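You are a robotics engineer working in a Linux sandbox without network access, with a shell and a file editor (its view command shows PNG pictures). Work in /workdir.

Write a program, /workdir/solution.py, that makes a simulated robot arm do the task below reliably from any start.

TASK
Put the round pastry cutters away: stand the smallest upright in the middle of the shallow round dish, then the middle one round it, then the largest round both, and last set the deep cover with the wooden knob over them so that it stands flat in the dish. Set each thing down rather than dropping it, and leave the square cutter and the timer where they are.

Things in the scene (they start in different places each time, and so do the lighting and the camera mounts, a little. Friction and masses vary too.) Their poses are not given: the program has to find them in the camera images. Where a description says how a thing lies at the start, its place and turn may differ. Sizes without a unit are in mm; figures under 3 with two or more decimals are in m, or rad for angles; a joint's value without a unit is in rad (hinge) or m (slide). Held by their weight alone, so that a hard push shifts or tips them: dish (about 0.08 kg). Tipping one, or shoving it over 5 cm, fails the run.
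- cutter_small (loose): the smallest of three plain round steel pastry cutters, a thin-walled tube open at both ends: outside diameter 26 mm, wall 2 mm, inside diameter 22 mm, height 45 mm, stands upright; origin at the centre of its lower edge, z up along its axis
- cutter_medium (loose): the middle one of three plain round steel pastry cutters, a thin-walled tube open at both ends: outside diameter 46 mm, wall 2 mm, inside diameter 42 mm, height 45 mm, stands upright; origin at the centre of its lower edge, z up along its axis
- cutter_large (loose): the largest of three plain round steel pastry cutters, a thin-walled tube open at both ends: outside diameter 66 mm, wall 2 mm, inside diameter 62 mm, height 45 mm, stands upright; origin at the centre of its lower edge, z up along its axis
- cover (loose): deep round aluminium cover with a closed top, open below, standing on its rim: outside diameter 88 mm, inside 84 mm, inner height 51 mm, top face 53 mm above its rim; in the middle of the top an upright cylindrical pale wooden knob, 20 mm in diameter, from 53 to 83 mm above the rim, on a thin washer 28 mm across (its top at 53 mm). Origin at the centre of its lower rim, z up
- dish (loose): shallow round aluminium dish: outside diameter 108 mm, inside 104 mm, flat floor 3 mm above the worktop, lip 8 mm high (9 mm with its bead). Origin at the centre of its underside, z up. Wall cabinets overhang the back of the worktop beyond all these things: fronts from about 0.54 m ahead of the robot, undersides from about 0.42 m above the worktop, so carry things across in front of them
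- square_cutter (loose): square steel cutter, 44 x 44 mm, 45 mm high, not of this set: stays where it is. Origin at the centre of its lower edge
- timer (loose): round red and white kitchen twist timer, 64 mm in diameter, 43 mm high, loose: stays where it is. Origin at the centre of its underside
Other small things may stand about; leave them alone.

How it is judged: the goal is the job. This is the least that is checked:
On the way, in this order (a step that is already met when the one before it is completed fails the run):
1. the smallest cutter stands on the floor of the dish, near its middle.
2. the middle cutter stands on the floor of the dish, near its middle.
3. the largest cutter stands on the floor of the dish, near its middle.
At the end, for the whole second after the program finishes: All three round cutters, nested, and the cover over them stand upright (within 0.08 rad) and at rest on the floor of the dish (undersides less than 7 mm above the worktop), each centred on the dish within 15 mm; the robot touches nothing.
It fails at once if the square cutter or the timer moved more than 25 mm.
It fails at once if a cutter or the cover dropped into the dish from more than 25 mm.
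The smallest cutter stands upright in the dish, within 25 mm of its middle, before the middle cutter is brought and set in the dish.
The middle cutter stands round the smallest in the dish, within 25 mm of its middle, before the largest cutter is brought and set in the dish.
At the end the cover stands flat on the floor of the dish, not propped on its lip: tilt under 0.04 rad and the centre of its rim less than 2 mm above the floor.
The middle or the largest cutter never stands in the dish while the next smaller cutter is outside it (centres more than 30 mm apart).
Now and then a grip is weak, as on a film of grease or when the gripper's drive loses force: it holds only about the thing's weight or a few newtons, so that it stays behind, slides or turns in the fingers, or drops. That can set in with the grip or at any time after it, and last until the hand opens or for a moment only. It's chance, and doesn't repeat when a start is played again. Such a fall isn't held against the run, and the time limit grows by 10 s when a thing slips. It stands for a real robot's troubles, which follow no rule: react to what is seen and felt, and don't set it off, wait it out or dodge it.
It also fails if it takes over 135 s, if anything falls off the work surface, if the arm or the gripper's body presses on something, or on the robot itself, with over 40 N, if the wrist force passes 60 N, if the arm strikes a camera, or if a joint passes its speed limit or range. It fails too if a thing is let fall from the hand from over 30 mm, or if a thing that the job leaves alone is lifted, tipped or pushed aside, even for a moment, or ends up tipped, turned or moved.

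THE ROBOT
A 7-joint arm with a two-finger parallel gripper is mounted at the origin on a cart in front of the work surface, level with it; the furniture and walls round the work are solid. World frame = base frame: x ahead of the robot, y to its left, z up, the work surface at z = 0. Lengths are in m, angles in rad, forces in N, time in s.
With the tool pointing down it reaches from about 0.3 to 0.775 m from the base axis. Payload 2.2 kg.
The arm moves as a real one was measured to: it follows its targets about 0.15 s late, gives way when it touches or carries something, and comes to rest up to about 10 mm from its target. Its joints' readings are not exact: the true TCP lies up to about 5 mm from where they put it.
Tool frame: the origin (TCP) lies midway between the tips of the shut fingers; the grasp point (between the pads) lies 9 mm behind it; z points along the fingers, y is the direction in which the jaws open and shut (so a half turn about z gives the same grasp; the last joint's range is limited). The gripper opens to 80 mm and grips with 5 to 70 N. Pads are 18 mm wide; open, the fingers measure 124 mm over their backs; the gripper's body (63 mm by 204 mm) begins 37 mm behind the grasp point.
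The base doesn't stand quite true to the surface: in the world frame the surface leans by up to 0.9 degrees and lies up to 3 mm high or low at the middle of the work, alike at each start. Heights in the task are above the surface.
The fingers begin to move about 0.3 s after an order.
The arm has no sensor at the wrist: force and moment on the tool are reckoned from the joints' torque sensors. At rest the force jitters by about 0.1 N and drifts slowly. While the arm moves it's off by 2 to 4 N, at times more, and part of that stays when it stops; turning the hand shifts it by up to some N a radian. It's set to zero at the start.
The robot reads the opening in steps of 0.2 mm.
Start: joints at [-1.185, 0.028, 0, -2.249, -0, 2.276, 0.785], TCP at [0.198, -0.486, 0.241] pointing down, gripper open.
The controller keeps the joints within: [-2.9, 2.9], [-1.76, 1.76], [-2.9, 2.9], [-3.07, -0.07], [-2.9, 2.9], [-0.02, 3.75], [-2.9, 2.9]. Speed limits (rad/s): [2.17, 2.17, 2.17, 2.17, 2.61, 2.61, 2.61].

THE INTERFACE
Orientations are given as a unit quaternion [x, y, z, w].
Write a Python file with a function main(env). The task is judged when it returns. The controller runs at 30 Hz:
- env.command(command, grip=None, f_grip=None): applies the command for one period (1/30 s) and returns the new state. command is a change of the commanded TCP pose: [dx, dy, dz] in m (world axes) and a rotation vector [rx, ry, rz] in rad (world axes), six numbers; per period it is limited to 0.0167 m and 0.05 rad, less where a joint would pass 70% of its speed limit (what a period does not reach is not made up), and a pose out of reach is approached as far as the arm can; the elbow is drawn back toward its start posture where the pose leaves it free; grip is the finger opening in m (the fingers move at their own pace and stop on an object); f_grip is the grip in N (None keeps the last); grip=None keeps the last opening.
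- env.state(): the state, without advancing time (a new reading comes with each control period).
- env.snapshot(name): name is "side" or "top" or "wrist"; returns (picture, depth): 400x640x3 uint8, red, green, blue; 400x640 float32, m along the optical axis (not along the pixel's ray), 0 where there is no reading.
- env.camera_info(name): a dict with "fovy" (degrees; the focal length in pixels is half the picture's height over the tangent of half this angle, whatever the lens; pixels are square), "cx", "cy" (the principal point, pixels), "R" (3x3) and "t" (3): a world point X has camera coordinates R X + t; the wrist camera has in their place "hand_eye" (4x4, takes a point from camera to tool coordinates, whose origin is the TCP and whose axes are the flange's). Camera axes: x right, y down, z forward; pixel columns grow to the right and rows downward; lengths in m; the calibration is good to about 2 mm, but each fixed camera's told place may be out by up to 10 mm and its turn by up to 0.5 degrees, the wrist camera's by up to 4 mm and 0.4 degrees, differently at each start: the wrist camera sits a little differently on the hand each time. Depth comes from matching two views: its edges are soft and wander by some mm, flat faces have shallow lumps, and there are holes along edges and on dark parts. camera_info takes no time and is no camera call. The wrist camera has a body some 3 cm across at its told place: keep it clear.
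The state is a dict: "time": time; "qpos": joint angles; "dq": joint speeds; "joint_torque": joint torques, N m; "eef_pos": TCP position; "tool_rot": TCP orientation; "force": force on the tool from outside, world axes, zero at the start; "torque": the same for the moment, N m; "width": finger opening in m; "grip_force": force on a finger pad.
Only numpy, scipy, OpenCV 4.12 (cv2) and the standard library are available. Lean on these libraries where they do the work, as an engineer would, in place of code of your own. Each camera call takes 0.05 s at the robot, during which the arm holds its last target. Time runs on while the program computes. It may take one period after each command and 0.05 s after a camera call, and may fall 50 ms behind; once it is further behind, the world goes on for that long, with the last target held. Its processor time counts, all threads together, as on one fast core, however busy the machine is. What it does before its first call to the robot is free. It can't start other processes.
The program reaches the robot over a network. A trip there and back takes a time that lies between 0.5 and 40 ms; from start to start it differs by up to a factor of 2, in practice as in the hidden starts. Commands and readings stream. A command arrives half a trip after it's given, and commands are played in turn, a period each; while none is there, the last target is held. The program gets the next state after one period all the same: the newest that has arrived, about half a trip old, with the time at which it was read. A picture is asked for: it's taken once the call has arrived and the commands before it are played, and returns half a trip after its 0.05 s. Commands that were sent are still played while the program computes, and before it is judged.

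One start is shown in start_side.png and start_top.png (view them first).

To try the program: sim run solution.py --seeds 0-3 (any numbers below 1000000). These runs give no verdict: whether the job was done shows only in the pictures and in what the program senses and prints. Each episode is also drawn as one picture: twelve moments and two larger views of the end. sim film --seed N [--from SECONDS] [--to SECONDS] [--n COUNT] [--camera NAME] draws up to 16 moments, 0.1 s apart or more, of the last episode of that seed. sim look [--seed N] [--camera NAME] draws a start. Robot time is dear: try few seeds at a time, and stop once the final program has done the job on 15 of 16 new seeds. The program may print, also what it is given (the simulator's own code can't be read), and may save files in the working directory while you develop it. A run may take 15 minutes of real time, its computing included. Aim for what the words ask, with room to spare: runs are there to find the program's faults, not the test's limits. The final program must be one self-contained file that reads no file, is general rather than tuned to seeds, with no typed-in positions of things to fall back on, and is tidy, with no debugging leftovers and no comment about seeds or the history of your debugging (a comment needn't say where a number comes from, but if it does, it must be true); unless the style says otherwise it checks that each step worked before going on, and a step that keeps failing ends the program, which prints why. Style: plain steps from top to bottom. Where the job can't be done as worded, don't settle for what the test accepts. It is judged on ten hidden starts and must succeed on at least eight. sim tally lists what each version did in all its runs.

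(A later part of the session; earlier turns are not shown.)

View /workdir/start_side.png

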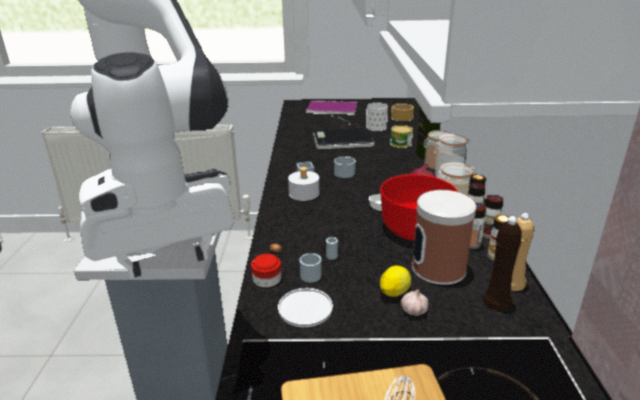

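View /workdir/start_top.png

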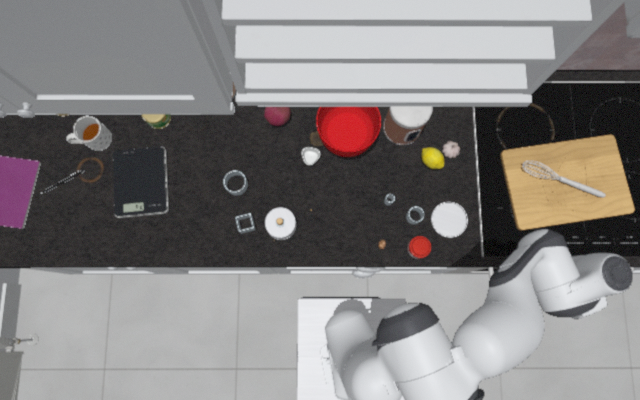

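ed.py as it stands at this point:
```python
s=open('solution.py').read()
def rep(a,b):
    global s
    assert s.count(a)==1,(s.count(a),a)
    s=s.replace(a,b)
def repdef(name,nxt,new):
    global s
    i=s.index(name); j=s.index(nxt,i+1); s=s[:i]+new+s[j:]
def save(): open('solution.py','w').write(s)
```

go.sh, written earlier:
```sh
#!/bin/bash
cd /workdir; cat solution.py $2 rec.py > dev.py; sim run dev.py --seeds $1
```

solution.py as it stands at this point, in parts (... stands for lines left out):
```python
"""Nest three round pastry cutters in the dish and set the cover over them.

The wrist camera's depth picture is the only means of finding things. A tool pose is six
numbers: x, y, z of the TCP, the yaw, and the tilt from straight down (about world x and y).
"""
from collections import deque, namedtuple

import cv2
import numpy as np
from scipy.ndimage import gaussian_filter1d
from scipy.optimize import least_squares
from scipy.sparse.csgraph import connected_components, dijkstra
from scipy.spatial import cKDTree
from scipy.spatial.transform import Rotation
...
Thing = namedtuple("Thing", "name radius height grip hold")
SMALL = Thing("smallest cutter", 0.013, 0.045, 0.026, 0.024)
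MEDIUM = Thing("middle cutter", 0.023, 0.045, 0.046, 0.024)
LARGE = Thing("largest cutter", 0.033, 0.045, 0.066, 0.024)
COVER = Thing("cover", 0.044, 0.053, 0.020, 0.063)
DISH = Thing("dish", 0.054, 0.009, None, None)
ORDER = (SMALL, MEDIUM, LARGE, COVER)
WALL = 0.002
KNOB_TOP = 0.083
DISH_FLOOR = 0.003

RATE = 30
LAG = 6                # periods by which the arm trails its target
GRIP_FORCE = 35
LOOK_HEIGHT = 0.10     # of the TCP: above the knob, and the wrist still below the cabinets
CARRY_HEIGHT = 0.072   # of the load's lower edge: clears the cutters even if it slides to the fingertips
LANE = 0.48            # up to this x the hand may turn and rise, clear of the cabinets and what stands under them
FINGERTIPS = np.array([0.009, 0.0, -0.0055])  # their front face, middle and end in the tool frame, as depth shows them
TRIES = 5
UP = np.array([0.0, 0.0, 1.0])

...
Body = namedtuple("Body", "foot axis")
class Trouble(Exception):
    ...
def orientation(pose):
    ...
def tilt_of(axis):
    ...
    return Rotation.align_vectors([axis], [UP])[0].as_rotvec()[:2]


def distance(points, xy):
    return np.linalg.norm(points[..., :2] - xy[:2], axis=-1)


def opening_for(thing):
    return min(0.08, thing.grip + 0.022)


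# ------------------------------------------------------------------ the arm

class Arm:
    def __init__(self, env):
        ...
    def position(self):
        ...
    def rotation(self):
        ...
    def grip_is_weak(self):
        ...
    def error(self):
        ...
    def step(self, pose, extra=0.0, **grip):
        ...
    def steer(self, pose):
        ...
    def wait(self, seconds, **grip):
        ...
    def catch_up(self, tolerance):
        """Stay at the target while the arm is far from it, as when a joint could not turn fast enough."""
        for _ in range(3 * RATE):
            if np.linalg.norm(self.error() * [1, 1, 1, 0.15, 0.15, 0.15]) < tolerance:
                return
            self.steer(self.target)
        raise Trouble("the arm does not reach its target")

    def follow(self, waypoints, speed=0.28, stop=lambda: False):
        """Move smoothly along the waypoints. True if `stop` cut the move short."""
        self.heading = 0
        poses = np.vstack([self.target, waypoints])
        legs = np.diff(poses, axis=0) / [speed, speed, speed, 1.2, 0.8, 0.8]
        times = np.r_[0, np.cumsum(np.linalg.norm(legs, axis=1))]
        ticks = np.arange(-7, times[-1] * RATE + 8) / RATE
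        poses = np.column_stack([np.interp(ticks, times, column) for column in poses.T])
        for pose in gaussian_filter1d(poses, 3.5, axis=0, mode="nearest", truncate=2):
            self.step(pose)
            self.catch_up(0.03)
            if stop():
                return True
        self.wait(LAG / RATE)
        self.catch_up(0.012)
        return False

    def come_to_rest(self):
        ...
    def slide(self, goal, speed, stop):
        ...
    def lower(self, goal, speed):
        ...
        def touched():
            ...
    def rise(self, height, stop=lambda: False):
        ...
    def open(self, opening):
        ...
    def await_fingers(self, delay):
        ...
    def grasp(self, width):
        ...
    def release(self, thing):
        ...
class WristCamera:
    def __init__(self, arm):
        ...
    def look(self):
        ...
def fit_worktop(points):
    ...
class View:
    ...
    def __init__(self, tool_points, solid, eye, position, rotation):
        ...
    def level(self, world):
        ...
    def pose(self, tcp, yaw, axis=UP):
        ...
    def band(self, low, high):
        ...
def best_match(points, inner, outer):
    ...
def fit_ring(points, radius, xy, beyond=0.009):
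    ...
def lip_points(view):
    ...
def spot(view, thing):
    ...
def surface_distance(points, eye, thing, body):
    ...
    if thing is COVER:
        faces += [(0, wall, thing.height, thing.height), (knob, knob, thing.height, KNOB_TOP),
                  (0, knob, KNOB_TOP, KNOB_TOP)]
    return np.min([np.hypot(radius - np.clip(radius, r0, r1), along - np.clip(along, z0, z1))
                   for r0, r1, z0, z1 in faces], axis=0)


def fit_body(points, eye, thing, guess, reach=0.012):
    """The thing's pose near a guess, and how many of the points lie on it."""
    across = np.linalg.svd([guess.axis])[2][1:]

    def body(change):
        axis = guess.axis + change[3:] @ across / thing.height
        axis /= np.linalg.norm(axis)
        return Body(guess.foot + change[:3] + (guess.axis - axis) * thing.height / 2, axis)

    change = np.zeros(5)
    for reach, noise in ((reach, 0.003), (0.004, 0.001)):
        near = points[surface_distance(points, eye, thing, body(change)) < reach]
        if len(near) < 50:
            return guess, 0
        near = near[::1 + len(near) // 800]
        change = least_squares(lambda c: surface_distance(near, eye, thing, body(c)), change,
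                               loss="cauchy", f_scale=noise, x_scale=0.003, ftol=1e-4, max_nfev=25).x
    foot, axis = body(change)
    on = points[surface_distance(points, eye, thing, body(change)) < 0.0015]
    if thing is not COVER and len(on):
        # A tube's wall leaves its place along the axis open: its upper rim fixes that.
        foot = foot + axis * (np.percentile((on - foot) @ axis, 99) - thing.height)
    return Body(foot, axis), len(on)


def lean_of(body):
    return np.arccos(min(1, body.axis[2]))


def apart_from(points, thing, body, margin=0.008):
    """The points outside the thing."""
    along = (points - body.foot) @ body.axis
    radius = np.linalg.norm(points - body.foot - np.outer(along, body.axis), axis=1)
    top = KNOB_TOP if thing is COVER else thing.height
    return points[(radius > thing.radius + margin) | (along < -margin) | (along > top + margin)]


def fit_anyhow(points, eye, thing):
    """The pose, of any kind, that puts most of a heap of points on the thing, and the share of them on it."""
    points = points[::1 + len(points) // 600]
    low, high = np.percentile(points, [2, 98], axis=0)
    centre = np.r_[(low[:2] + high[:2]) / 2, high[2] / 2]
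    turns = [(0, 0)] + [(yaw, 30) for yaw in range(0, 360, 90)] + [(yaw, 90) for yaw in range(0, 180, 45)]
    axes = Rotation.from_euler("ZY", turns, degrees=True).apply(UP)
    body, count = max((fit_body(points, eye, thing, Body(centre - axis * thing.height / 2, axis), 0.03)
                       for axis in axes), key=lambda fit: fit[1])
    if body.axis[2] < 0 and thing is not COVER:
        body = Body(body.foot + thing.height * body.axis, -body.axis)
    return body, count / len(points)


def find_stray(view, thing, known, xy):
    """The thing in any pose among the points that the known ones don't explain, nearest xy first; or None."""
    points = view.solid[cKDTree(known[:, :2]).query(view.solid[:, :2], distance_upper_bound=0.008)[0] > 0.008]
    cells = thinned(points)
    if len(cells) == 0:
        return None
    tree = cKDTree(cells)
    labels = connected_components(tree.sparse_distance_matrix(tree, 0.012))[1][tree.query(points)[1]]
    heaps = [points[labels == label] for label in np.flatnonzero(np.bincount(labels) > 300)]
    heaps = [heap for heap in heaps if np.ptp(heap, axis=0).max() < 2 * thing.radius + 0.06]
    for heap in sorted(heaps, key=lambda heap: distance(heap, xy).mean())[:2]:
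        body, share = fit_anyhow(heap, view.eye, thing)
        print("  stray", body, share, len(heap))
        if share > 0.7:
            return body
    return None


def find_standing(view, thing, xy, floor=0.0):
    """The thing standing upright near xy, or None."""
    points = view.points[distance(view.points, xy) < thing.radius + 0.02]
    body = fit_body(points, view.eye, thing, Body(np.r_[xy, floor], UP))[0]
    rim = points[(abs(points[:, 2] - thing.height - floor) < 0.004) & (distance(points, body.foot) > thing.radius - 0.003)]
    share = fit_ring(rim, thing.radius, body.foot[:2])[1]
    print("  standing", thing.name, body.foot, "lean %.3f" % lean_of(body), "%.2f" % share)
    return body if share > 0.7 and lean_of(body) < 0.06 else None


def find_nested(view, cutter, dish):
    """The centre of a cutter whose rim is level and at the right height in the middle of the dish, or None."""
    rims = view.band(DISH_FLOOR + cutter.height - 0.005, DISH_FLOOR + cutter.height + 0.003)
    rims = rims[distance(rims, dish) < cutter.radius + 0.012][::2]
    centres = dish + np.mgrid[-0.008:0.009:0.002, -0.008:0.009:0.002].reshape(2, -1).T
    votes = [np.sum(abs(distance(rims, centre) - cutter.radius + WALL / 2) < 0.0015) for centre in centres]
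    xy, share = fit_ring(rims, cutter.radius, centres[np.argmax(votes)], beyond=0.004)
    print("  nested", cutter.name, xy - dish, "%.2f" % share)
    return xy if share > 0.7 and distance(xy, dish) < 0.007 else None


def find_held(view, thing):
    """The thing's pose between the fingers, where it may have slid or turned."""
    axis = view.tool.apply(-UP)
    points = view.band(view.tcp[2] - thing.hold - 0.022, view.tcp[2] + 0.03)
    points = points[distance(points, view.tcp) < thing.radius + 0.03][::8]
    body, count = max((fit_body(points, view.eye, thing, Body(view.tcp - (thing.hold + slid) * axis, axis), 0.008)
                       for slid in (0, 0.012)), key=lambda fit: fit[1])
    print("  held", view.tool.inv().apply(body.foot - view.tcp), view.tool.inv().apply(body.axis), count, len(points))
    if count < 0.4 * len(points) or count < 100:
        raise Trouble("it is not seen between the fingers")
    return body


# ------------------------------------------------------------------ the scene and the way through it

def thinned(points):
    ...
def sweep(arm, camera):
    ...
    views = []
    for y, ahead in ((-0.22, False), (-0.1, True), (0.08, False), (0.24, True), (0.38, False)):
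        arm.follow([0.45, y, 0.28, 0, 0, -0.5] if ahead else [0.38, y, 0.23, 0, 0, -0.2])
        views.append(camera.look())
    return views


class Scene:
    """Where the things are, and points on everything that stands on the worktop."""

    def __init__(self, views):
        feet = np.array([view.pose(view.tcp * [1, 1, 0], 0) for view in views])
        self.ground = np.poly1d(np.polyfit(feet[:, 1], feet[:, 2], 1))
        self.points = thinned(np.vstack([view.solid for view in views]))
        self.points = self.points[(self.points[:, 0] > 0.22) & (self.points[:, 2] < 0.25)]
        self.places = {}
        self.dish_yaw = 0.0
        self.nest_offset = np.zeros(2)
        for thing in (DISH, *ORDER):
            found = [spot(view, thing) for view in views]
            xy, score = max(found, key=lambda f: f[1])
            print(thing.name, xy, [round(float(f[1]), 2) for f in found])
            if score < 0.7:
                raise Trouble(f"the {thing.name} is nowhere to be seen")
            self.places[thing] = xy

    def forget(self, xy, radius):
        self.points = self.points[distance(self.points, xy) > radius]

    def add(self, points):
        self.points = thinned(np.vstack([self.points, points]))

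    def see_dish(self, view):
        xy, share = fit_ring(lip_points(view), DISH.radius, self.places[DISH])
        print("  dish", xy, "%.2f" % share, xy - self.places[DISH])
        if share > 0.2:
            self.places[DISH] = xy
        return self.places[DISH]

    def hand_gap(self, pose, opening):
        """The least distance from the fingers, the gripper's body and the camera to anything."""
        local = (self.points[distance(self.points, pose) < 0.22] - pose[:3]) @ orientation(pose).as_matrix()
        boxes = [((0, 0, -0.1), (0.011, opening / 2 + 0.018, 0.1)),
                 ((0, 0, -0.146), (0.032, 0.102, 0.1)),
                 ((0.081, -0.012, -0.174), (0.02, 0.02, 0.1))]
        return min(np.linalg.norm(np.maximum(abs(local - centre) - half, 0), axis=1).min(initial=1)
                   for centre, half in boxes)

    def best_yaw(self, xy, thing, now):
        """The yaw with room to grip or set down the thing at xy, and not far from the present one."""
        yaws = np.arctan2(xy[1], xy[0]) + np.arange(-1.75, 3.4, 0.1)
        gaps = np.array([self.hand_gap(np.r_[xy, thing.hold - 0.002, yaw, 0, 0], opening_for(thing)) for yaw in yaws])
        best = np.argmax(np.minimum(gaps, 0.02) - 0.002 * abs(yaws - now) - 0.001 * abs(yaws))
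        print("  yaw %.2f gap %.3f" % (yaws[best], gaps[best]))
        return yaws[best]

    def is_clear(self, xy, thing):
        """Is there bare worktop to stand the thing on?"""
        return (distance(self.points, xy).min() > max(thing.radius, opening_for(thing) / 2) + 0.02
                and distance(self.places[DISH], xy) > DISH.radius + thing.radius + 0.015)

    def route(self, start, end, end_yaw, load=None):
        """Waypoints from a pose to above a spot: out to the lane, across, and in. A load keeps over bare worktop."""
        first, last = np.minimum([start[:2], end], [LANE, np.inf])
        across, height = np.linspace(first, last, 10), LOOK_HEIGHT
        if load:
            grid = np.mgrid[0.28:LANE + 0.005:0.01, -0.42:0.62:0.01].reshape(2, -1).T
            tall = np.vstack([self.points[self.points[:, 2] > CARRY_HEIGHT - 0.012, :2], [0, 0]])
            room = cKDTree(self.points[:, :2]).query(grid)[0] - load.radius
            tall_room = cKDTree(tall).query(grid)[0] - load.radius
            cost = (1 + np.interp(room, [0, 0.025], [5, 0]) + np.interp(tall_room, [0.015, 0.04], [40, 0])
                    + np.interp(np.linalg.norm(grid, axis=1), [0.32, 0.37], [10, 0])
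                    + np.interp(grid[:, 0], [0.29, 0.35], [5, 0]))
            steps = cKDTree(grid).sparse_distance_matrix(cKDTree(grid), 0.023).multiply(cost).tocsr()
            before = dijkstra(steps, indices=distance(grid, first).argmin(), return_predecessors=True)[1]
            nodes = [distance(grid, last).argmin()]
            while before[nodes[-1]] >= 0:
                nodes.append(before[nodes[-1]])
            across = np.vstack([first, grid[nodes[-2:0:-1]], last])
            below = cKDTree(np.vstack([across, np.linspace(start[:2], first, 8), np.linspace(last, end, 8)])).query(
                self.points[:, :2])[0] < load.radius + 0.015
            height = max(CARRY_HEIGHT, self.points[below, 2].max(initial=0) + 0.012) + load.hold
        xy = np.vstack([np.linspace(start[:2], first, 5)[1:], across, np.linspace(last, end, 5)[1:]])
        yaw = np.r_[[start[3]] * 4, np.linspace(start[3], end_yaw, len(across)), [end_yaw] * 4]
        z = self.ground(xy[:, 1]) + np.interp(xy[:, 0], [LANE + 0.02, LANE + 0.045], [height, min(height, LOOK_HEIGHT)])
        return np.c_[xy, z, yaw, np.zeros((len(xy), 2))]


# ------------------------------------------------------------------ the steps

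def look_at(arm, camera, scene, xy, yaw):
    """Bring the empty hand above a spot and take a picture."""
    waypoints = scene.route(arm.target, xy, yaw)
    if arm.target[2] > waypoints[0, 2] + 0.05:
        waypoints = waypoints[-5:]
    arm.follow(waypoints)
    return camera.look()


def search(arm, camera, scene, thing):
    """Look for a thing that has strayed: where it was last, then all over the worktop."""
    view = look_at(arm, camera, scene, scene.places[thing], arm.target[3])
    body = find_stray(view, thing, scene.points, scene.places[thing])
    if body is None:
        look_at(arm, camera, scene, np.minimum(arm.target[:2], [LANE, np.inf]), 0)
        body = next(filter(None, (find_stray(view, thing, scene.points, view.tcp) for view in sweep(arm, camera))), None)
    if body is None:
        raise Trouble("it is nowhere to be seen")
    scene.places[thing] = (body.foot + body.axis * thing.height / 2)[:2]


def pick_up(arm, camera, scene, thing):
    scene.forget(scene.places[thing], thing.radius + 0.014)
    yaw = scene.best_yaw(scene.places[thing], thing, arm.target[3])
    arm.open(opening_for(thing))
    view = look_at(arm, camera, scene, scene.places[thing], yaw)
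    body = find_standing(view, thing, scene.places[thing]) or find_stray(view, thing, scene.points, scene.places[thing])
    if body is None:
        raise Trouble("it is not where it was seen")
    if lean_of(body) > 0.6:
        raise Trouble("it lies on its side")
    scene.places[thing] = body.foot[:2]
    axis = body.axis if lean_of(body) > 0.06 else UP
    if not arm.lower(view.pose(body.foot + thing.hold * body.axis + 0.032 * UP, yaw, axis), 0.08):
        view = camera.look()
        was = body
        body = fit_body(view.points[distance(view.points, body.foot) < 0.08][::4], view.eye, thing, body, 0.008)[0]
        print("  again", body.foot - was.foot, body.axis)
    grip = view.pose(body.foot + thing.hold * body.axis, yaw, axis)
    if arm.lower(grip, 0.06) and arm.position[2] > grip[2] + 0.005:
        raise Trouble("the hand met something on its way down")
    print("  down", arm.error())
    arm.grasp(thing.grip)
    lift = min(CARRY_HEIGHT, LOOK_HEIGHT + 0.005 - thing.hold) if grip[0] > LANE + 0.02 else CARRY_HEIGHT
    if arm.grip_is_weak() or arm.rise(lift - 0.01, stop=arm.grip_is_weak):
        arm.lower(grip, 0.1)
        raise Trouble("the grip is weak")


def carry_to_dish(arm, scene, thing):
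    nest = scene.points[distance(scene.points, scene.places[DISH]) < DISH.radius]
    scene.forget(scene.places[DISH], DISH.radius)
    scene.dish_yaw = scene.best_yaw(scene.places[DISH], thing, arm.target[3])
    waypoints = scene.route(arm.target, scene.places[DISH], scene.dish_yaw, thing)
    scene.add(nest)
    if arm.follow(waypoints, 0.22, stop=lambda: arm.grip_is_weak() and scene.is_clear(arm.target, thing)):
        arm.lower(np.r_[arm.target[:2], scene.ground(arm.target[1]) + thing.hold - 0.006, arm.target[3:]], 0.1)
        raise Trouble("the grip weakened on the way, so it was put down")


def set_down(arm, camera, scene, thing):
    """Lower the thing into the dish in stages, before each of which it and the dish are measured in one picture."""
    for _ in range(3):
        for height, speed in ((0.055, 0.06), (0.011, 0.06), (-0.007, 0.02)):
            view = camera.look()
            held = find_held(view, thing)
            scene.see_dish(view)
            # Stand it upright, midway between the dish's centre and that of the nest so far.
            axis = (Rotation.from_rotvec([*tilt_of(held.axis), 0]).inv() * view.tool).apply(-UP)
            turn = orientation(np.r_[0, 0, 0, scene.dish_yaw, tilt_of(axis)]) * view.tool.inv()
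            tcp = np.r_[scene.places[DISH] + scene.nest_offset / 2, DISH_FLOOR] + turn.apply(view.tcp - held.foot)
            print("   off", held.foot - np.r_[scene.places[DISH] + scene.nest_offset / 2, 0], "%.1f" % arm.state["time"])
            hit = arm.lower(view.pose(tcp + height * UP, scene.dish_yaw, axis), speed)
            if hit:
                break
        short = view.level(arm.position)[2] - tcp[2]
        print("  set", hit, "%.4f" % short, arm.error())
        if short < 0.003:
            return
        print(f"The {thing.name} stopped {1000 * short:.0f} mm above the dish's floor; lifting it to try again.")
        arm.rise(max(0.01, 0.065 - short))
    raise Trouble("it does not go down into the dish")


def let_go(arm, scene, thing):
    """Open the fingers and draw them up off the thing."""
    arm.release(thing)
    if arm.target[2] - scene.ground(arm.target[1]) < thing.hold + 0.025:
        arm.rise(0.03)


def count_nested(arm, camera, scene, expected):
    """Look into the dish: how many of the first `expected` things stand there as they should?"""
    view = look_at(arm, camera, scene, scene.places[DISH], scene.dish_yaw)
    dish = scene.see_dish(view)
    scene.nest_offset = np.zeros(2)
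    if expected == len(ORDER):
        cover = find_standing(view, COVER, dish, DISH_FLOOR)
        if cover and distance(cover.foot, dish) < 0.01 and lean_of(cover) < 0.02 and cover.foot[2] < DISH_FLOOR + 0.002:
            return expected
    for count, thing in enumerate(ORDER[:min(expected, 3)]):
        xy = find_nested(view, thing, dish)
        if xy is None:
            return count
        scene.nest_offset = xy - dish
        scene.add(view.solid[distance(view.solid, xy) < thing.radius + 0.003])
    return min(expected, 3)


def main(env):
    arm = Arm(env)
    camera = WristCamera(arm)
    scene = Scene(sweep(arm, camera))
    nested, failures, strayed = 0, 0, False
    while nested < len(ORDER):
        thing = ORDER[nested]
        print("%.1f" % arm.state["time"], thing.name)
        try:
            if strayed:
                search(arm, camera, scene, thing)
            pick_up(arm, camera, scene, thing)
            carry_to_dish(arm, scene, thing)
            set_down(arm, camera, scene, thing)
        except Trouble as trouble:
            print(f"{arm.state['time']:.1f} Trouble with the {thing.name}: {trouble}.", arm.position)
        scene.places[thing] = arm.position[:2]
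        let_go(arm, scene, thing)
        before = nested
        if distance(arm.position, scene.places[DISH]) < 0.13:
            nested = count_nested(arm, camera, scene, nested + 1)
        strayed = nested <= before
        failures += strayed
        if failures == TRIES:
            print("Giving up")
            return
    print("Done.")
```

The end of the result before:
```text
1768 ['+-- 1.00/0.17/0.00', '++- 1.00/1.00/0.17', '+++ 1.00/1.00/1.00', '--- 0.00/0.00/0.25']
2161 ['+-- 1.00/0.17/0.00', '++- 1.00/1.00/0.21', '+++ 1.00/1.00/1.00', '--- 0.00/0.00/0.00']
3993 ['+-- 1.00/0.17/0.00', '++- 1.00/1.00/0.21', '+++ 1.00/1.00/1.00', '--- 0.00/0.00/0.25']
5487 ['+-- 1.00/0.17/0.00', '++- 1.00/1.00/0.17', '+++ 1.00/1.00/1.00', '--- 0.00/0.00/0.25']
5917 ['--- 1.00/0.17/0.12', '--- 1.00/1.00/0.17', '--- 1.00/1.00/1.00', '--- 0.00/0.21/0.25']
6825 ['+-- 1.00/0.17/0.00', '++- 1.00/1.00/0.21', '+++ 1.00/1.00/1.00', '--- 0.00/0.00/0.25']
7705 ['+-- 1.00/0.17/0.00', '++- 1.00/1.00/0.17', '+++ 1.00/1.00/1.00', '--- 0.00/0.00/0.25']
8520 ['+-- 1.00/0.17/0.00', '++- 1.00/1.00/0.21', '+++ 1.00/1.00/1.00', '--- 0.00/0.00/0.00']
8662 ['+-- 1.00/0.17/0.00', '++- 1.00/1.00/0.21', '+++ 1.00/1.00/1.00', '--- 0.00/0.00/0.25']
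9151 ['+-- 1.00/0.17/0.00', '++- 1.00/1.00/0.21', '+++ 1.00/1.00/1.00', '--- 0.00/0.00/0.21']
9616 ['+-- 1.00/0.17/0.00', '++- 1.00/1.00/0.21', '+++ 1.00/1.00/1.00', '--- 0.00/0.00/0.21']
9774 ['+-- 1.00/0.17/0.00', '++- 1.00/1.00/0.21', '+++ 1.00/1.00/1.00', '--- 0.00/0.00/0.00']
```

```bash
cd /workdir; cp solution.py v2.py; python3 - <<'E'
import ed,re
from ed import *
# diagnostics out
ed.s=re.sub(r'\n +print\("(  |tips|%\.1f)[^\n]*','',ed.s)
ed.s=re.sub(r'\n +print\(thing.name, xy[^\n]*','',ed.s)
repdef("def apart_from","def fit_anyhow",'''def centre_of(body, thing):
    return body.foot + body.axis * thing.height / 2


''')
repdef("def find_stray","    cells = thinned",'''def find_stray(view, thing, known, xy):
    """The thing in any pose among the points that the known ones don't explain, nearest xy first; or None."""
    columns = np.vstack([known * [1, 1, share] for share in (0.25, 0.5, 0.75, 1)])
    points = view.solid[cKDTree(columns).query(view.solid, distance_upper_bound=0.01)[0] > 0.01]
''')
repdef("def find_standing","# -----",'''def find_standing(view, thing, xy, floor=0.0):
    """The thing standing upright near xy, or None."""
    points = view.points[distance(view.points, xy) < thing.radius + 0.02]
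    body = fit_body(points, view.eye, thing, Body(np.r_[xy, floor], UP), 0.012)[0]
    top = points[abs(points[:, 2] - thing.height - floor) < 0.004]
    share = fit_ring(top[distance(top, body.foot) > thing.radius - 0.003], thing.radius, body.foot[:2])[1]
    return body if share > 0.7 and lean_of(body) < 0.06 else None


def find_nested(view, cutter, dish):
    """The centre of a cutter whose rim is level and at the right height about the middle of the dish, or None."""
    rims = view.band(DISH_FLOOR + cutter.height - 0.005, DISH_FLOOR + cutter.height + 0.003)
    rims = rims[distance(rims, dish) < cutter.radius + 0.015][::2]
    centres = dish + np.mgrid[-0.012:0.013:0.002, -0.012:0.013:0.002].reshape(2, -1).T
    votes = [np.sum(abs(distance(rims, centre) - cutter.radius + WALL / 2) < 0.0015) for centre in centres]
    xy, share = fit_ring(rims, cutter.radius, centres[np.argmax(votes)], beyond=0.004)
    return xy if share > 0.7 and distance(xy, dish) < 0.013 else None


def find_held(view, thing):
    """The thing's pose between the fingers, where it may have slid or turned."""
    axis = view.tool.apply(-UP)
    points = view.band(view.tcp[2] - thing.hold - 0.022, view.tcp[2] + 0.03)
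    points = points[distance(points, view.tcp) < thing.radius + 0.03][::8]
    body, count = max((fit_body(points, view.eye, thing, Body(view.tcp - (thing.hold + slid) * axis, axis), 0.008)
                       for slid in (0, 0.012)), key=lambda fit: fit[1])
    if count < 400 or body.axis @ axis < np.cos(0.35):
        raise Trouble("it does not hang straight between the fingers")
    return body


''')
rep("def fit_body(points, eye, thing, guess, reach=0.012):\n    \"\"\"The thing's pose near a guess,","def fit_body(points, eye, thing, guess, reach):\n    \"\"\"The thing's pose within reach of a guess,")
i=ed.s.index("class Scene:")
ed.s=ed.s[:i]+'''class Scene:
    """Where the things are, and points on whatever stands in the way."""

    def __init__(self, views):
        feet = np.array([view.pose(view.tcp * [1, 1, 0], 0) for view in views])
        self.ground = np.poly1d(np.polyfit(feet[:, 1], feet[:, 2], 1))  # the worktop's z along y
        points = thinned(np.vstack([view.solid for view in views]))
        self.points = points[(points[:, 0] > 0.22) & (points[:, 2] < 0.25)]
        self.places = {}
        for thing in (DISH, *ORDER):
            self.places[thing], score = max((spot(view, thing) for view in views), key=lambda found: found[1])
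            if score < 0.7:
                raise Trouble(f"the {thing.name} is nowhere to be seen")
        self.dish_yaw = 0.0
        self.nest_offset = np.zeros(2)  # of the outermost cutter in the dish, from the dish's centre

    def forget(self, xy, radius):
        self.points = self.points[distance(self.points, xy) > radius]

    def see_dish(self, view):
        """Bring the dish's place up to date."""
        lip = lip_points(view)
        lip = lip[distance(lip, self.places[DISH]) < 2 * DISH.radius]
        xy, share = fit_ring(lip, DISH.radius, self.places[DISH])
        if share < 0.4:
            shoved = fit_ring(lip, DISH.radius, best_match(lip, DISH.radius - 0.003, DISH.radius + 0.001)[0])
            xy, share = shoved if shoved[1] > share + 0.15 else (xy, share)
        if share > 0.25:
            self.places[DISH] = xy
        return self.places[DISH]

    def aim(self):
        """Where the next thing goes: round the nest so far, and as near the dish's centre as that safely allows."""
        return self.places[DISH] + self.nest_offset * max(0.5, 1 - 0.004 / (np.linalg.norm(self.nest_offset) + 1e-9))

    def hand_gap(self, pose, thing):
        """The least distance between the hand and anything outside the thing it grips, up to 20 mm."""
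        away = distance(self.points, pose)
        local = (self.points[(away > thing.radius) & (away < 0.3)] - pose[:3]) @ orientation(pose).as_matrix()
        boxes = [((0, 0, -0.03), (0.011, opening_for(thing) / 2 + 0.018, 0.03)),  # fingers
                 ((0, 0, -0.096), (0.032, 0.102, 0.05)),                          # gripper's body
                 ((0.081, -0.012, -0.124), (0.02, 0.02, 0.05)),                   # camera
                 ((0, 0, -0.21), (0.05, 0.05, 0.09))]                             # wrist
        return min(np.linalg.norm(np.maximum(abs(local - centre) - half, 0), axis=1).min(initial=0.02)
                   for centre, half in boxes)

    def best_yaw(self, xy, thing, now):
        """The yaw with room to grip or set down the thing at xy, and not far from the present one."""
        yaws = np.arctan2(xy[1], xy[0]) + np.arange(*YAW_RANGE, 0.1)
        gaps = np.array([self.hand_gap(np.r_[xy, thing.hold - 0.002, yaw, 0, 0], thing) for yaw in yaws])
        return yaws[np.argmax(gaps - 0.002 * abs(yaws - now) - 0.001 * abs(yaws))]

    def is_bare(self, xy, thing):
        """Is there room on the worktop to stand the thing at xy?"""
        return (distance(self.points, xy).min() > thing.radius + 0.02
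                and distance(self.places[DISH], xy) > DISH.radius + thing.radius + 0.015)

    def bare_spots(self, thing, near):
        """Places in easy reach with room for the thing, the nearest first."""
        spots = np.mgrid[0.36:LANE:0.02, -0.3:0.46:0.02].reshape(2, -1).T
        return (xy for xy in spots[np.argsort(distance(spots, near))]
                if np.linalg.norm(xy) > 0.4 and self.is_bare(xy, thing))

    def way_across(self, first, last, radius):
        """A path along the lane that keeps a load over bare worktop where it can, so that a slip does no harm."""
        grid = np.mgrid[0.28:LANE + 0.005:0.01, -0.42:0.62:0.01].reshape(2, -1).T
        tall = self.points[self.points[:, 2] > CARRY_HEIGHT - 0.012]
        cost = (1 + np.interp(cKDTree(self.points[:, :2]).query(grid)[0] - radius, [0, 0.025], [5, 0])
                + np.interp(cKDTree(tall[:, :2]).query(grid)[0] - radius, [0.015, 0.04], [40, 0])
                + np.interp(np.linalg.norm(grid, axis=1), [0.32, 0.37], [10, 0])  # the inner limit of reach
                + np.interp(grid[:, 0], [0.29, 0.35], [5, 0]))                    # the worktop's front edge
        steps = cKDTree(grid).sparse_distance_matrix(cKDTree(grid), 0.023).multiply(cost).tocsr()
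        before = dijkstra(steps, indices=distance(grid, first).argmin(), return_predecessors=True)[1]
        nodes = [distance(grid, last).argmin()]
        while before[nodes[-1]] >= 0:
            nodes.append(before[nodes[-1]])
        return np.vstack([first, grid[nodes[-2:0:-1]], last])

    def route(self, start, end, end_yaw, load=None):
        """Waypoints from a pose to above a spot: out to the lane, across while turning, and in."""
        first, last = np.minimum([start[:2], end], [LANE, np.inf])
        across = self.way_across(first, last, load.radius) if load else np.linspace(first, last, 10)
        xy = np.vstack([np.linspace(start[:2], first, 5)[1:], across, np.linspace(last, end, 5)[1:]])
        yaw = np.r_[[start[3]] * 4, np.linspace(start[3], end_yaw, len(across)), [end_yaw] * 4]
        height = LOOK_HEIGHT
        if load:
            below = cKDTree(xy).query(self.points[:, :2])[0] < load.radius + 0.015
            height = max(CARRY_HEIGHT, self.points[below, 2].max(initial=0) + 0.012) + load.hold
        z = self.ground(xy[:, 1]) + np.minimum(height, headroom(xy[:, 0]))
        return np.c_[xy, z, yaw, np.zeros((len(xy), 2))]


# ------------------------------------------------------------------ the steps

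def height_of(arm, scene):
    return arm.target[2] - scene.ground(arm.target[1])


def look_at(arm, camera, scene, xy, yaw):
    """Bring the empty hand above a spot and take a picture."""
    waypoints = scene.route(arm.target, xy, yaw)
    if height_of(arm, scene) > LOOK_HEIGHT + 0.08:
        waypoints = waypoints[-5:]  # from high up, straight to where the route leaves the lane
    arm.follow(waypoints)
    return camera.look()


def approach(arm, camera, scene, thing):
    """Bring the open hand above the thing, wherever it has got to. Returns the view from there and its pose."""
    arm.open(opening_for(thing))
    for _ in range(3):
        xy = scene.places[thing]
        view = look_at(arm, camera, scene, xy, scene.best_yaw(xy, thing, arm.target[3]))
        body = find_standing(view, thing, xy) or find_stray(view, thing, scene.points, xy)
        if body and distance(centre_of(body, thing), xy) < 0.015:
            return view, body
        if body is None:
            look_at(arm, camera, scene, np.minimum(xy, [LANE, np.inf]), 0)
            body = next(filter(None, (find_stray(view, thing, scene.points, xy) for view in sweep(arm, camera))), None)
        if body is None:
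            break
        scene.places[thing] = centre_of(body, thing)[:2]
    raise Trouble("it is nowhere to be seen")


def grip_and_lift(arm, scene, thing, grip):
    """Go down to the grip pose, take hold and lift. A grip that feels weak is put back and given up."""
    if arm.lower(grip, 0.06) and arm.position[2] > grip[2] + 0.005:
        raise Trouble("the hand met something on its way down")
    arm.grasp(thing.grip)
    lift = min(CARRY_HEIGHT - 0.01, headroom(grip[0]) - height_of(arm, scene))
    if arm.grip_is_weak() or arm.rise(lift, stop=arm.grip_is_weak):
        arm.lower(grip, 0.1)
        arm.release(thing)
        raise Trouble("the grip is weak")


def stand_up(arm, scene, thing, view, body):
    """Grip a fallen cutter at a slant, swing it upright and stand it on bare worktop."""
    if thing is COVER:
        raise Trouble("it has fallen over, and is too wide to grip but by its knob")
    slant = min(lean_of(body), 0.96)  # between the hand's axis and the cutter's
    grips = []
    for foot, axis in (body, (body.foot + thing.height * body.axis, -body.axis)):
        tilt, yaw = np.arccos(axis[2]) - slant, np.arctan2(axis[1], axis[0])
        azimuth = np.arctan2(foot[1], foot[0])
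        yaw = azimuth + YAW_RANGE[0] + (yaw - azimuth - YAW_RANGE[0]) % (2 * np.pi)
        if tilt < 0.7 and yaw - azimuth < YAW_RANGE[1] + 0.2:
            hand = Rotation.from_euler("ZY", [yaw, tilt]).apply(UP)
            grips.append(np.r_[foot + 0.03 * axis - 0.004 * hand, yaw, tilt_of(hand)])
    # It is set down with the hand pointing sideways, as the wrist can't bend that far outward.
    stands = (np.r_[xy, 0.028, yaw, slant * np.sin(yaw), -slant * np.cos(yaw)]
              for xy in scene.bare_spots(thing, body.foot)
              for yaw in np.arctan2(xy[1], xy[0]) + np.array([1.57, -1.57]))
    stand = next((pose for pose in stands if scene.hand_gap(pose, thing) > 0.015), None)
    grip = max(grips, key=lambda pose: scene.hand_gap(pose, thing) - 0.002 * abs(pose[3] - arm.target[3]), default=None)
    if grip is None or stand is None or scene.hand_gap(grip, thing) < 0.003:
        raise Trouble("it has fallen over, with no room to stand it up")
    grip = view.pose(grip[:3], grip[3], orientation(grip).apply(-UP))
    arm.follow(scene.route(arm.target, grip[:2], grip[3]))
    arm.follow(np.r_[arm.target[:4], grip[4:]], pace=0.6)
    grip_and_lift(arm, scene, thing, grip)
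    arm.follow(scene.route(arm.target, stand[:2], stand[3], thing._replace(radius=0.04, hold=0.04)), pace=0.7)
    arm.follow(np.r_[arm.target[:4], stand[4:]], pace=0.6)
    stand[2] += scene.ground(stand[1])
    arm.lower(stand + np.r_[0.01 * UP, 0, 0, 0], 0.07)
    arm.lower(stand - np.r_[0.01 * UP, 0, 0, 0], 0.02)
    arm.release(thing)
    arm.rise(LOOK_HEIGHT - height_of(arm, scene))
    arm.follow(np.r_[arm.target[:4], 0, 0], pace=0.6)
    scene.places[thing] = stand[:2]


def pick_up(arm, camera, scene, thing):
    view, body = approach(arm, camera, scene, thing)
    if lean_of(body) > 0.5:
        print(f"The {thing.name} has fallen over: standing it up.")
        stand_up(arm, scene, thing, view, body)
        view, body = approach(arm, camera, scene, thing)
        if lean_of(body) > 0.5:
            raise Trouble("it did not stay upright")
    yaw, axis = arm.target[3], body.axis if lean_of(body) > 0.06 else UP
    # Measure it again with the fingertips just above it.
    arm.lower(view.pose(body.foot + thing.hold * body.axis + 0.032 * UP, yaw, axis), 0.08)
    view = camera.look()
    body = fit_body(view.points[distance(view.points, body.foot) < 0.08][::4], view.eye, thing, body, 0.008)[0]
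    grip_and_lift(arm, scene, thing, view.pose(body.foot + thing.hold * body.axis, yaw, axis))


def carry_to_dish(arm, scene, thing):
    scene.dish_yaw = scene.best_yaw(scene.aim(), thing, arm.target[3])
    if arm.follow(scene.route(arm.target, scene.aim(), scene.dish_yaw, thing), pace=0.8,
                  stop=lambda: arm.grip_is_weak() and scene.is_bare(arm.target, thing)):
        raise Trouble("the grip has weakened on the way")


def set_down(arm, camera, scene, thing):
    """Lower the thing into the dish in stages, before each of which it and the dish are measured in one picture."""
    for _ in range(2):
        for height, speed in ((0.055, 0.06), (0.011, 0.06), (-0.007, 0.02)):
            view = camera.look()
            held = find_held(view, thing)
            scene.see_dish(view)
            # The hand's axis, and the TCP, with which the thing would stand upright at the aim.
            axis = (Rotation.from_rotvec([*tilt_of(held.axis), 0]).inv() * view.tool).apply(-UP)
            turn = orientation(np.r_[0, 0, 0, scene.dish_yaw, tilt_of(axis)]) * view.tool.inv()
            tcp = np.r_[scene.aim(), DISH_FLOOR] + turn.apply(view.tcp - held.foot)
            if arm.lower(view.pose(tcp + height * UP, scene.dish_yaw, axis), speed):
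                break
        short = view.level(arm.position)[2] - tcp[2]
        if short < 0.003:
            return
        print(f"The {thing.name} stopped {1000 * short:.0f} mm above the dish's floor: lifting it again.")
        arm.rise(max(0.01, 0.065 - short))
    raise Trouble("it does not go down into the dish")


def put_aside(arm, scene, thing):
    """Stand what is still in the hand on bare worktop, here or nearby."""
    if not scene.is_bare(arm.target, thing):
        xy = next(scene.bare_spots(thing, arm.target), None)
        if xy is not None:
            arm.rise(max(0.005, CARRY_HEIGHT - 0.01 + thing.hold - height_of(arm, scene)))
            arm.follow(scene.route(arm.target, xy, scene.best_yaw(xy, thing, arm.target[3]), thing), pace=0.8)
    for height, speed in ((0.012, 0.1), (-0.008, 0.025)):
        if arm.lower(np.r_[arm.target[:2], scene.ground(arm.target[1]) + thing.hold + height, arm.target[3:]], speed):
            break


def let_go(arm, scene, thing):
    """Open the fingers and draw them up off the thing."""
    scene.places[thing] = arm.position[:2]
    arm.release(thing)
    if height_of(arm, scene) < thing.hold + 0.025:
        arm.rise(thing.hold + 0.033 - height_of(arm, scene))


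def count_nested(arm, camera, scene, expected):
    """Look into the dish: how many of the first `expected` things stand there as they should?"""
    view = look_at(arm, camera, scene, scene.places[DISH], scene.dish_yaw)
    dish = scene.see_dish(view)
    if expected == len(ORDER):
        cover = find_standing(view, COVER, dish, DISH_FLOOR)
        if cover and lean_of(cover) < 0.02 and cover.foot[2] < DISH_FLOOR + 0.0015:
            print(f"The cover stands flat in the dish, {1000 * distance(cover.foot, dish):.1f} mm from its middle.")
            return expected
        if np.sum(distance(view.band(0.056, 0.12), dish) < DISH.radius) > 1000:
            return expected - 1  # it lies askew over the cutters and hides them
    centres = list(takewhile(lambda xy: xy is not None,
                             (find_nested(view, cutter, dish) for cutter in ORDER[:min(expected, 3)])))
    if len(centres) == expected and distance(centres[-1], dish) > 0.009:
        centres.pop()  # too far off the middle: to be set down again
    if len(centres) == expected:
        print(f"The {ORDER[expected - 1].name} stands in the dish, "
              f"{1000 * distance(centres[-1], dish):.1f} mm from its middle.")
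    scene.forget(dish, DISH.radius)
    scene.nest_offset = centres[-1] - dish if centres else np.zeros(2)
    if centres:
        nest = view.solid[distance(view.solid, centres[-1]) < ORDER[len(centres) - 1].radius + 0.003]
        scene.points = np.vstack([scene.points, thinned(nest)])
    return len(centres)


def put_away(arm, camera, scene):
    nested, tries = 0, Counter()
    while nested < len(ORDER):
        thing = ORDER[nested]
        if tries[thing] == TRIES:
            raise Trouble(f"the {thing.name} is not in its place after {TRIES} tries")
        if tries[thing] == 0:
            scene.forget(scene.places[thing], thing.radius + 0.014)
        tries[thing] += 1

        try:
            pick_up(arm, camera, scene, thing)
            carry_to_dish(arm, scene, thing)
            set_down(arm, camera, scene, thing)
        except Trouble as trouble:
            print(f"Trouble with the {thing.name} at {arm.state['time']:.1f} s: {trouble}.")
            if arm.held_width:
                with suppress(Trouble):  # if it slips meanwhile, the next try looks for it
                    put_aside(arm, scene, thing)
        let_go(arm, scene, thing)

        if distance(arm.position, scene.places[DISH]) < DISH.radius + thing.radius + 0.03:
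            nested = count_nested(arm, camera, scene, nested + 1)


def main(env):
    arm = Arm(env)
    camera = WristCamera(arm)
    try:
        scene = Scene(sweep(arm, camera))
        put_away(arm, camera, scene)
        print("Done.")
    except Trouble as trouble:
        print(f"Giving up: {trouble}.")
'''
rep("from collections import deque, namedtuple\n","from collections import Counter, deque, namedtuple\nfrom contextlib import suppress\nfrom itertools import takewhile\n")
rep("TRIES = 5\n","YAW_RANGE = (-1.75, 3.4)  # about the direction from the base, within the last joint's range\nTRIES = 4\n")
rep('''def opening_for(thing):''','''def headroom(x):
    """How high above the worktop the TCP may be at x without the wrist meeting the cabinets."""
    return np.interp(x, [LANE, LANE + 0.02, LANE + 0.045], [0.2, 0.135, LOOK_HEIGHT])


def opening_for(thing):''')
rep("waypoints, speed=0.28, stop","waypoints, pace=1.0, stop")
rep("/ [speed, speed, speed, 1.2, 0.8, 0.8]","/ (pace * SPEEDS)")
rep("GRIP_FORCE = 35\n","SPEEDS = np.array([0.28, 0.28, 0.28, 1.3, 0.8, 0.8])  # of a pose's six numbers when travelling\nGRIP_FORCE = 35\n")
save()
E
cat > diag.py <<'E'

def _wrap():
    import functools
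    g = globals()
    def w(obj, name, fmt):
        f = getattr(obj, name) if obj else g[name]
        @functools.wraps(f)
        def h(*a, **k):
            r = f(*a, **k); t = fmt(r, *a)
            if t: print('   ', name, t)
            return r
        setattr(obj, name, h) if obj else g.__setitem__(name, h)
    w(Scene, 'best_yaw', lambda r, s, xy, th, now: '%s %s yaw %.2f gap %.3f' % (th.name, xy, r, s.hand_gap(np.r_[xy, th.hold - .002, r, 0, 0], th)))
    w(None, 'find_standing', lambda r, v, th, *a: str(r))
    w(None, 'fit_anyhow', lambda r, p, *a: '%s %d' % (r, len(p)))
    w(None, 'find_held', lambda r, v, th: '%s %s foot %s' % (v.tool.inv().apply(r.foot - v.tcp), v.tool.inv().apply(r.axis), r.foot))
    w(Scene, 'see_dish', lambda r, *a: str(r))
    w(None, 'find_nested', lambda r, v, c, d: str(r - d) if r is not None else 'None')
    w(Arm, 'lower', lambda r, a, goal, sp: '%.1f %s %s' % (a.state['time'], r, a.position - goal[:3]))
_wrap()
E
sed -i 's/cat solution.py \$2 rec.py/cat solution.py diag.py $2 rec.py/' go.sh
cat > brief.sh <<'E'
#!/bin/bash
./go.sh "$@" > last.txt; cat last.txt >> all.txt
grep -E "^seed|peaks|Trouble|stopped|Giving|Done|record|anyhow|Error|line |gap 0.00|The |TEST" last.txt | grep -v drawn | sed 's/(forces smoothed.*limit)//'
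E
cat > lay.py <<'E'

# test harness: lays each chosen cutter on its side instead of carrying it, the first time round
_carry = carry_to_dish
_done = set()
def carry_to_dish(arm, scene, thing):
    pick = ORDER[int(abs(scene.places[DISH][1]) * 1000) % 3] if WHICH is None else ORDER[WHICH]
    if thing is not pick or _done: return _carry(arm, scene, thing)
    _done.add(thing); slant = 1.1
    stands = (np.r_[xy, 0.028, yaw, slant * np.sin(yaw), -slant * np.cos(yaw)] for xy in scene.bare_spots(LARGE, arm.target)
              for yaw in np.arctan2(xy[1], xy[0]) + np.array([TURN, -TURN]))
    stand = next(p for p in stands if scene.hand_gap(p, thing) > 0.019)
    arm.follow(scene.route(arm.target, stand[:2], stand[3], thing), pace=.8)
    arm.follow(np.r_[arm.target[:4], stand[4:]], pace=.6)
    arm.lower(np.r_[stand[:2], scene.ground(stand[1]) + .015, stand[3:]], .05)
    arm.release(thing); arm.rise(.1 - height_of(arm, scene)); arm.follow(np.r_[arm.target[:4], 0, 0], pace=.6)
    raise Trouble('TEST laid down')
E
(cat lay.py; echo "WHICH=0; TURN=1.57") > h.py; ./brief.sh 8 h.py
```

```text
seed 8: ran (113.69 s, 1.23 s of it while the program computed)
  peaks : {'wrist_N': 11.33, 'joint_speed': 0.47}
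    Trouble with the smallest cutter at 27.2 s: TEST laid down.
        fit_anyhow (Body(foot=array([0.4293, 0.3625, 0.0121]), axis=array([-0.6475,  0.7621,  0.0028])), 0.9912891986062717) 3442
    The smallest cutter has fallen over: standing it up.
    The smallest cutter stands in the dish, 1.0 mm from its middle.
    The middle cutter stands in the dish, 2.5 mm from its middle.
    The largest cutter stands in the dish, 3.4 mm from its middle.
    The cover stands flat in the dish, 2.7 mm from its middle.
    Done.
    record 1410
```

```bash
cd /workdir; sed -n 1,40p last.txt; sim film --seed 8 --from 26 --to 56 --n 16 --camera side
```

```text
seed 8: ran (113.69 s, 1.23 s of it while the program computed)
  peaks (forces smoothed over 0.04 s; joint_speed as a share of its limit): {'wrist_N': 11.33, 'joint_speed': 0.47}
  printed:
        best_yaw smallest cutter [0.4197 0.3763] yaw -0.02 gap 0.020
        find_standing Body(foot=array([0.4178, 0.3772, 0.0003]), axis=array([0.0025, 0.0118, 0.9999]))
        lower 11.9 False [-0.      0.0004 -0.0024]
        lower 13.1 False [-0.0018 -0.0013 -0.0023]
        lower 21.9 True [0.0001 0.0002 0.0096]
    Trouble with the smallest cutter at 27.2 s: TEST laid down.
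        best_yaw smallest cutter [0.4227 0.3787] yaw -0.82 gap 0.020
        find_standing None
        fit_anyhow (Body(foot=array([0.4293, 0.3625, 0.0121]), axis=array([-0.6475,  0.7621,  0.0028])), 0.9912891986062717) 3442
    The smallest cutter has fallen over: standing it up.
        lower 35.9 False [ 0.0016  0.0007 -0.0009]
        lower 47.5 False [ 0.0005 -0.0009  0.0004]
        lower 48.9 True [-0.0008  0.0007  0.011 ]
        best_yaw smallest cutter [0.42 0.36] yaw -0.84 gap 0.020
        find_standing Body(foot=array([0.4167, 0.3609, 0.0003]), axis=array([-0.0017, -0.01  ,  0.9999]))
        lower 56.1 False [-0.0013 -0.0012 -0.0025]
        lower 57.4 False [-0.0005 -0.0007 -0.0018]
        best_yaw smallest cutter [ 0.4257 -0.0158] yaw -0.79 gap 0.020
        find_held [-0.0014 -0.0001  0.0221] [ 0.0047  0.0048 -1.    ] foot [ 0.4247 -0.0151  0.0719]
        see_dish [ 0.4276 -0.011 ]
        lower 63.2 False [-0.0008  0.0004 -0.0003]
        find_held [-0.0015 -0.0003  0.022 ] [ 0.0068  0.0092 -0.9999] foot [ 0.4264 -0.0106  0.0553]
        see_dish [ 0.4277 -0.0103]
        lower 64.7 False [ 0.0015 -0.0007 -0.0033]
        find_held [-0.0014  0.0001  0.022 ] [ 0.0074 -0.0013 -1.    ] foot [ 0.4301 -0.0111  0.0099]
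        see_dish [ 0.4279 -0.0089]
        lower 65.9 True [-0.0005  0.0003  0.0072]
        see_dish [ 0.4278 -0.0108]
        find_nested [ 0.0008 -0.0006]
    The smallest cutter stands in the dish, 1.0 mm from its middle.
        best_yaw middle cutter [0.4928 0.3379] yaw -0.75 gap 0.020
        find_standing Body(foot=array([0.4924, 0.3395, 0.0001]), axis=array([-0.0059, -0.0043,  1.    ]))
        lower 72.5 False [-0.0016 -0.0024  0.0003]
        lower 73.8 False [-0.0005 -0.0007 -0.0022]
        best_yaw middle cutter [ 0.4282 -0.0111] yaw -0.68 gap 0.020
        find_held [-0.0012  0.0005  0.0229] [-0.0015 -0.0127 -0.9999] foot [ 0.4257 -0.0119  0.0711]
        see_dish [ 0.4276 -0.0109]
picture: /workdir/pics/part_1_8.png
```

View /workdir/pics/part_1_8.png

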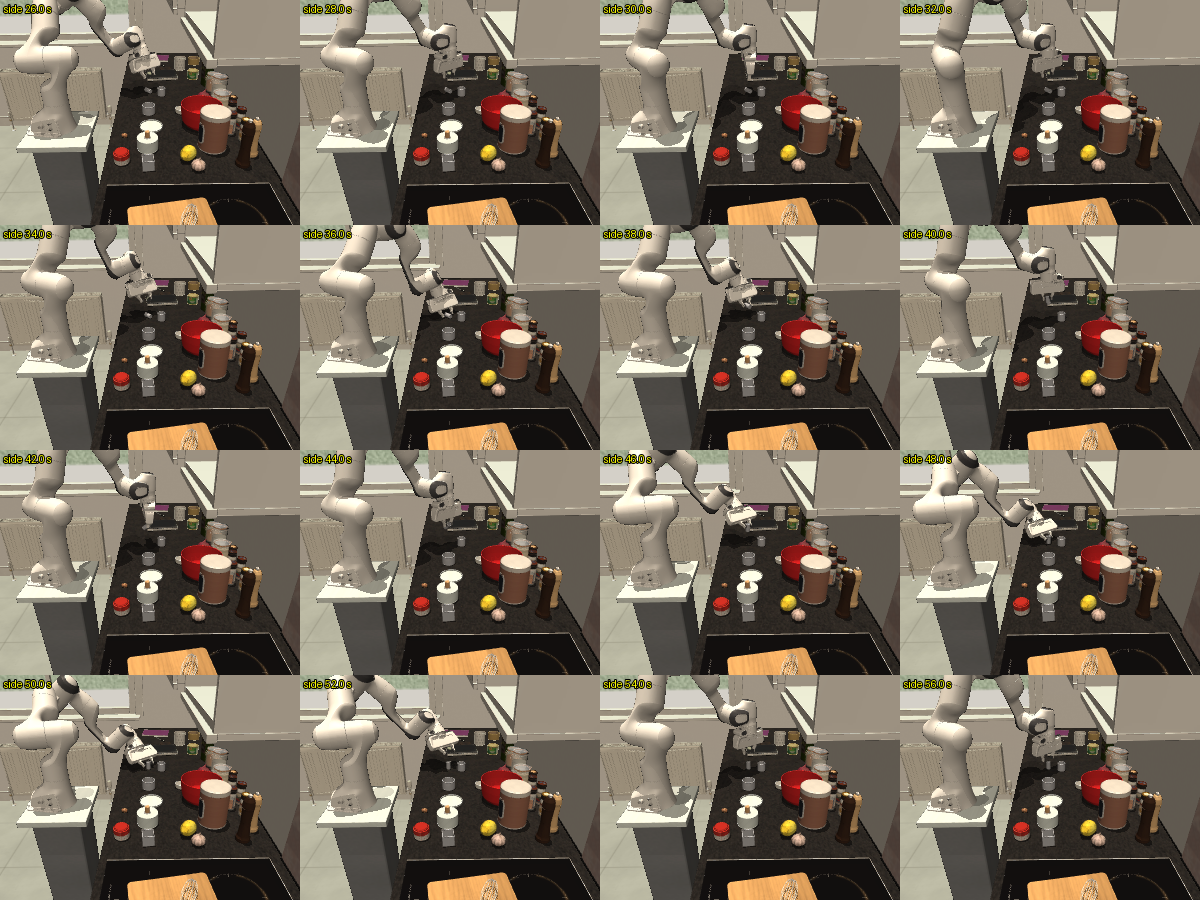

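```bash
cd /workdir; (cat lay.py; echo "WHICH=2; TURN=-1.2") > h.py; ./brief.sh 11 h.py; (cat lay.py; echo "WHICH=1; TURN=2.0") > h.py; ./brief.sh 14 h.py
cat > h.py <<'E'

# test harness: the first time round, leaves the middle cutter on the dish's lip and the cover askew
_set = set_down
_done = set()
def set_down(arm, camera, scene, thing):
    if thing not in (MEDIUM, COVER) or thing in _done: return _set(arm, camera, scene, thing)
    _done.add(thing)
    goal = arm.target.copy()
    if thing is MEDIUM:
        goal[:2] += [-.01, .042]; arm.follow(goal)
    else:
        goal[2] -= .05; arm.lower(goal, .05); goal[1] += .013
    goal[2] = scene.ground(goal[1]) + thing.hold - .003
    arm.lower(goal, .03); arm.release(thing)
    raise Trouble('TEST left on the lip')
E
./brief.sh 10 h.py
```

```text
seed 11: ran (121.51 s, 1.4 s of it while the program computed)
  peaks : {'wrist_N': 12.25, 'joint_speed': 0.7}
    The smallest cutter stands in the dish, 1.2 mm from its middle.
    The middle cutter stands in the dish, 1.2 mm from its middle.
    Trouble with the largest cutter at 62.3 s: TEST laid down.
        fit_anyhow (Body(foot=array([0.3734, 0.2223, 0.0315]), axis=array([ 0.739 , -0.6737,  0.0012])), 0.9912587412587412) 12012
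    The largest cutter has fallen over: standing it up.
    The largest cutter stands in the dish, 3.8 mm from its middle.
    The cover stands flat in the dish, 3.2 mm from its middle.
    Done.
    record 9157
seed 14: ran (133.0 s, 1.61 s of it while the program computed)
  peaks : {'wrist_N': 9.56, 'joint_speed': 0.46}
    The smallest cutter stands in the dish, 1.3 mm from its middle.
    Trouble with the middle cutter at 46.8 s: TEST laid down.
        fit_anyhow (Body(foot=array([0.4596, 0.3874, 0.0221]), axis=array([ 0.1553, -0.9879,  0.0004])), 0.9966442953020134) 8331
    The middle cutter has fallen over: standing it up.
    Trouble with the middle cutter at 58.3 s: the grip is weak.
        fit_anyhow (Body(foot=array([0.4658, 0.3431, 0.022 ]), axis=array([-0.1456,  0.9893,  0.0049])), 0.9965034965034965) 7995
    The middle cutter has fallen over: standing it up.
    The middle cutter stands in the dish, 1.8 mm from its middle.
    The largest cutter stands in the dish, 2.0 mm from its middle.
    The cover stands flat in the dish, 2.2 mm from its middle.
    Done.
    record 1798
seed 10: ran (95.73 s, 1.43 s of it while the program computed)
  peaks : {'wrist_N': 7.47, 'joint_speed': 0.53}
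    The smallest cutter stands in the dish, 1.9 mm from its middle.
    Trouble with the middle cutter at 37.6 s: TEST left on the lip.
        fit_anyhow (Body(foot=array([0.3916, 0.2636, 0.0071]), axis=array([ 0.0385, -0.1604,  0.9863])), 0.9908424908424909) 2184
    The middle cutter stands in the dish, 8.2 mm from its middle.
    The largest cutter stands in the dish, 4.6 mm from its middle.
    Trouble with the cover at 79.8 s: TEST left on the lip.
        fit_anyhow (Body(foot=array([0.4041, 0.2332, 0.0058]), axis=array([-0.0285, -0.0644,  0.9975])), 0.9666666666666667) 25779
    The cover stands flat in the dish, 3.1 mm from its middle.
    Done.
    record 3993
```

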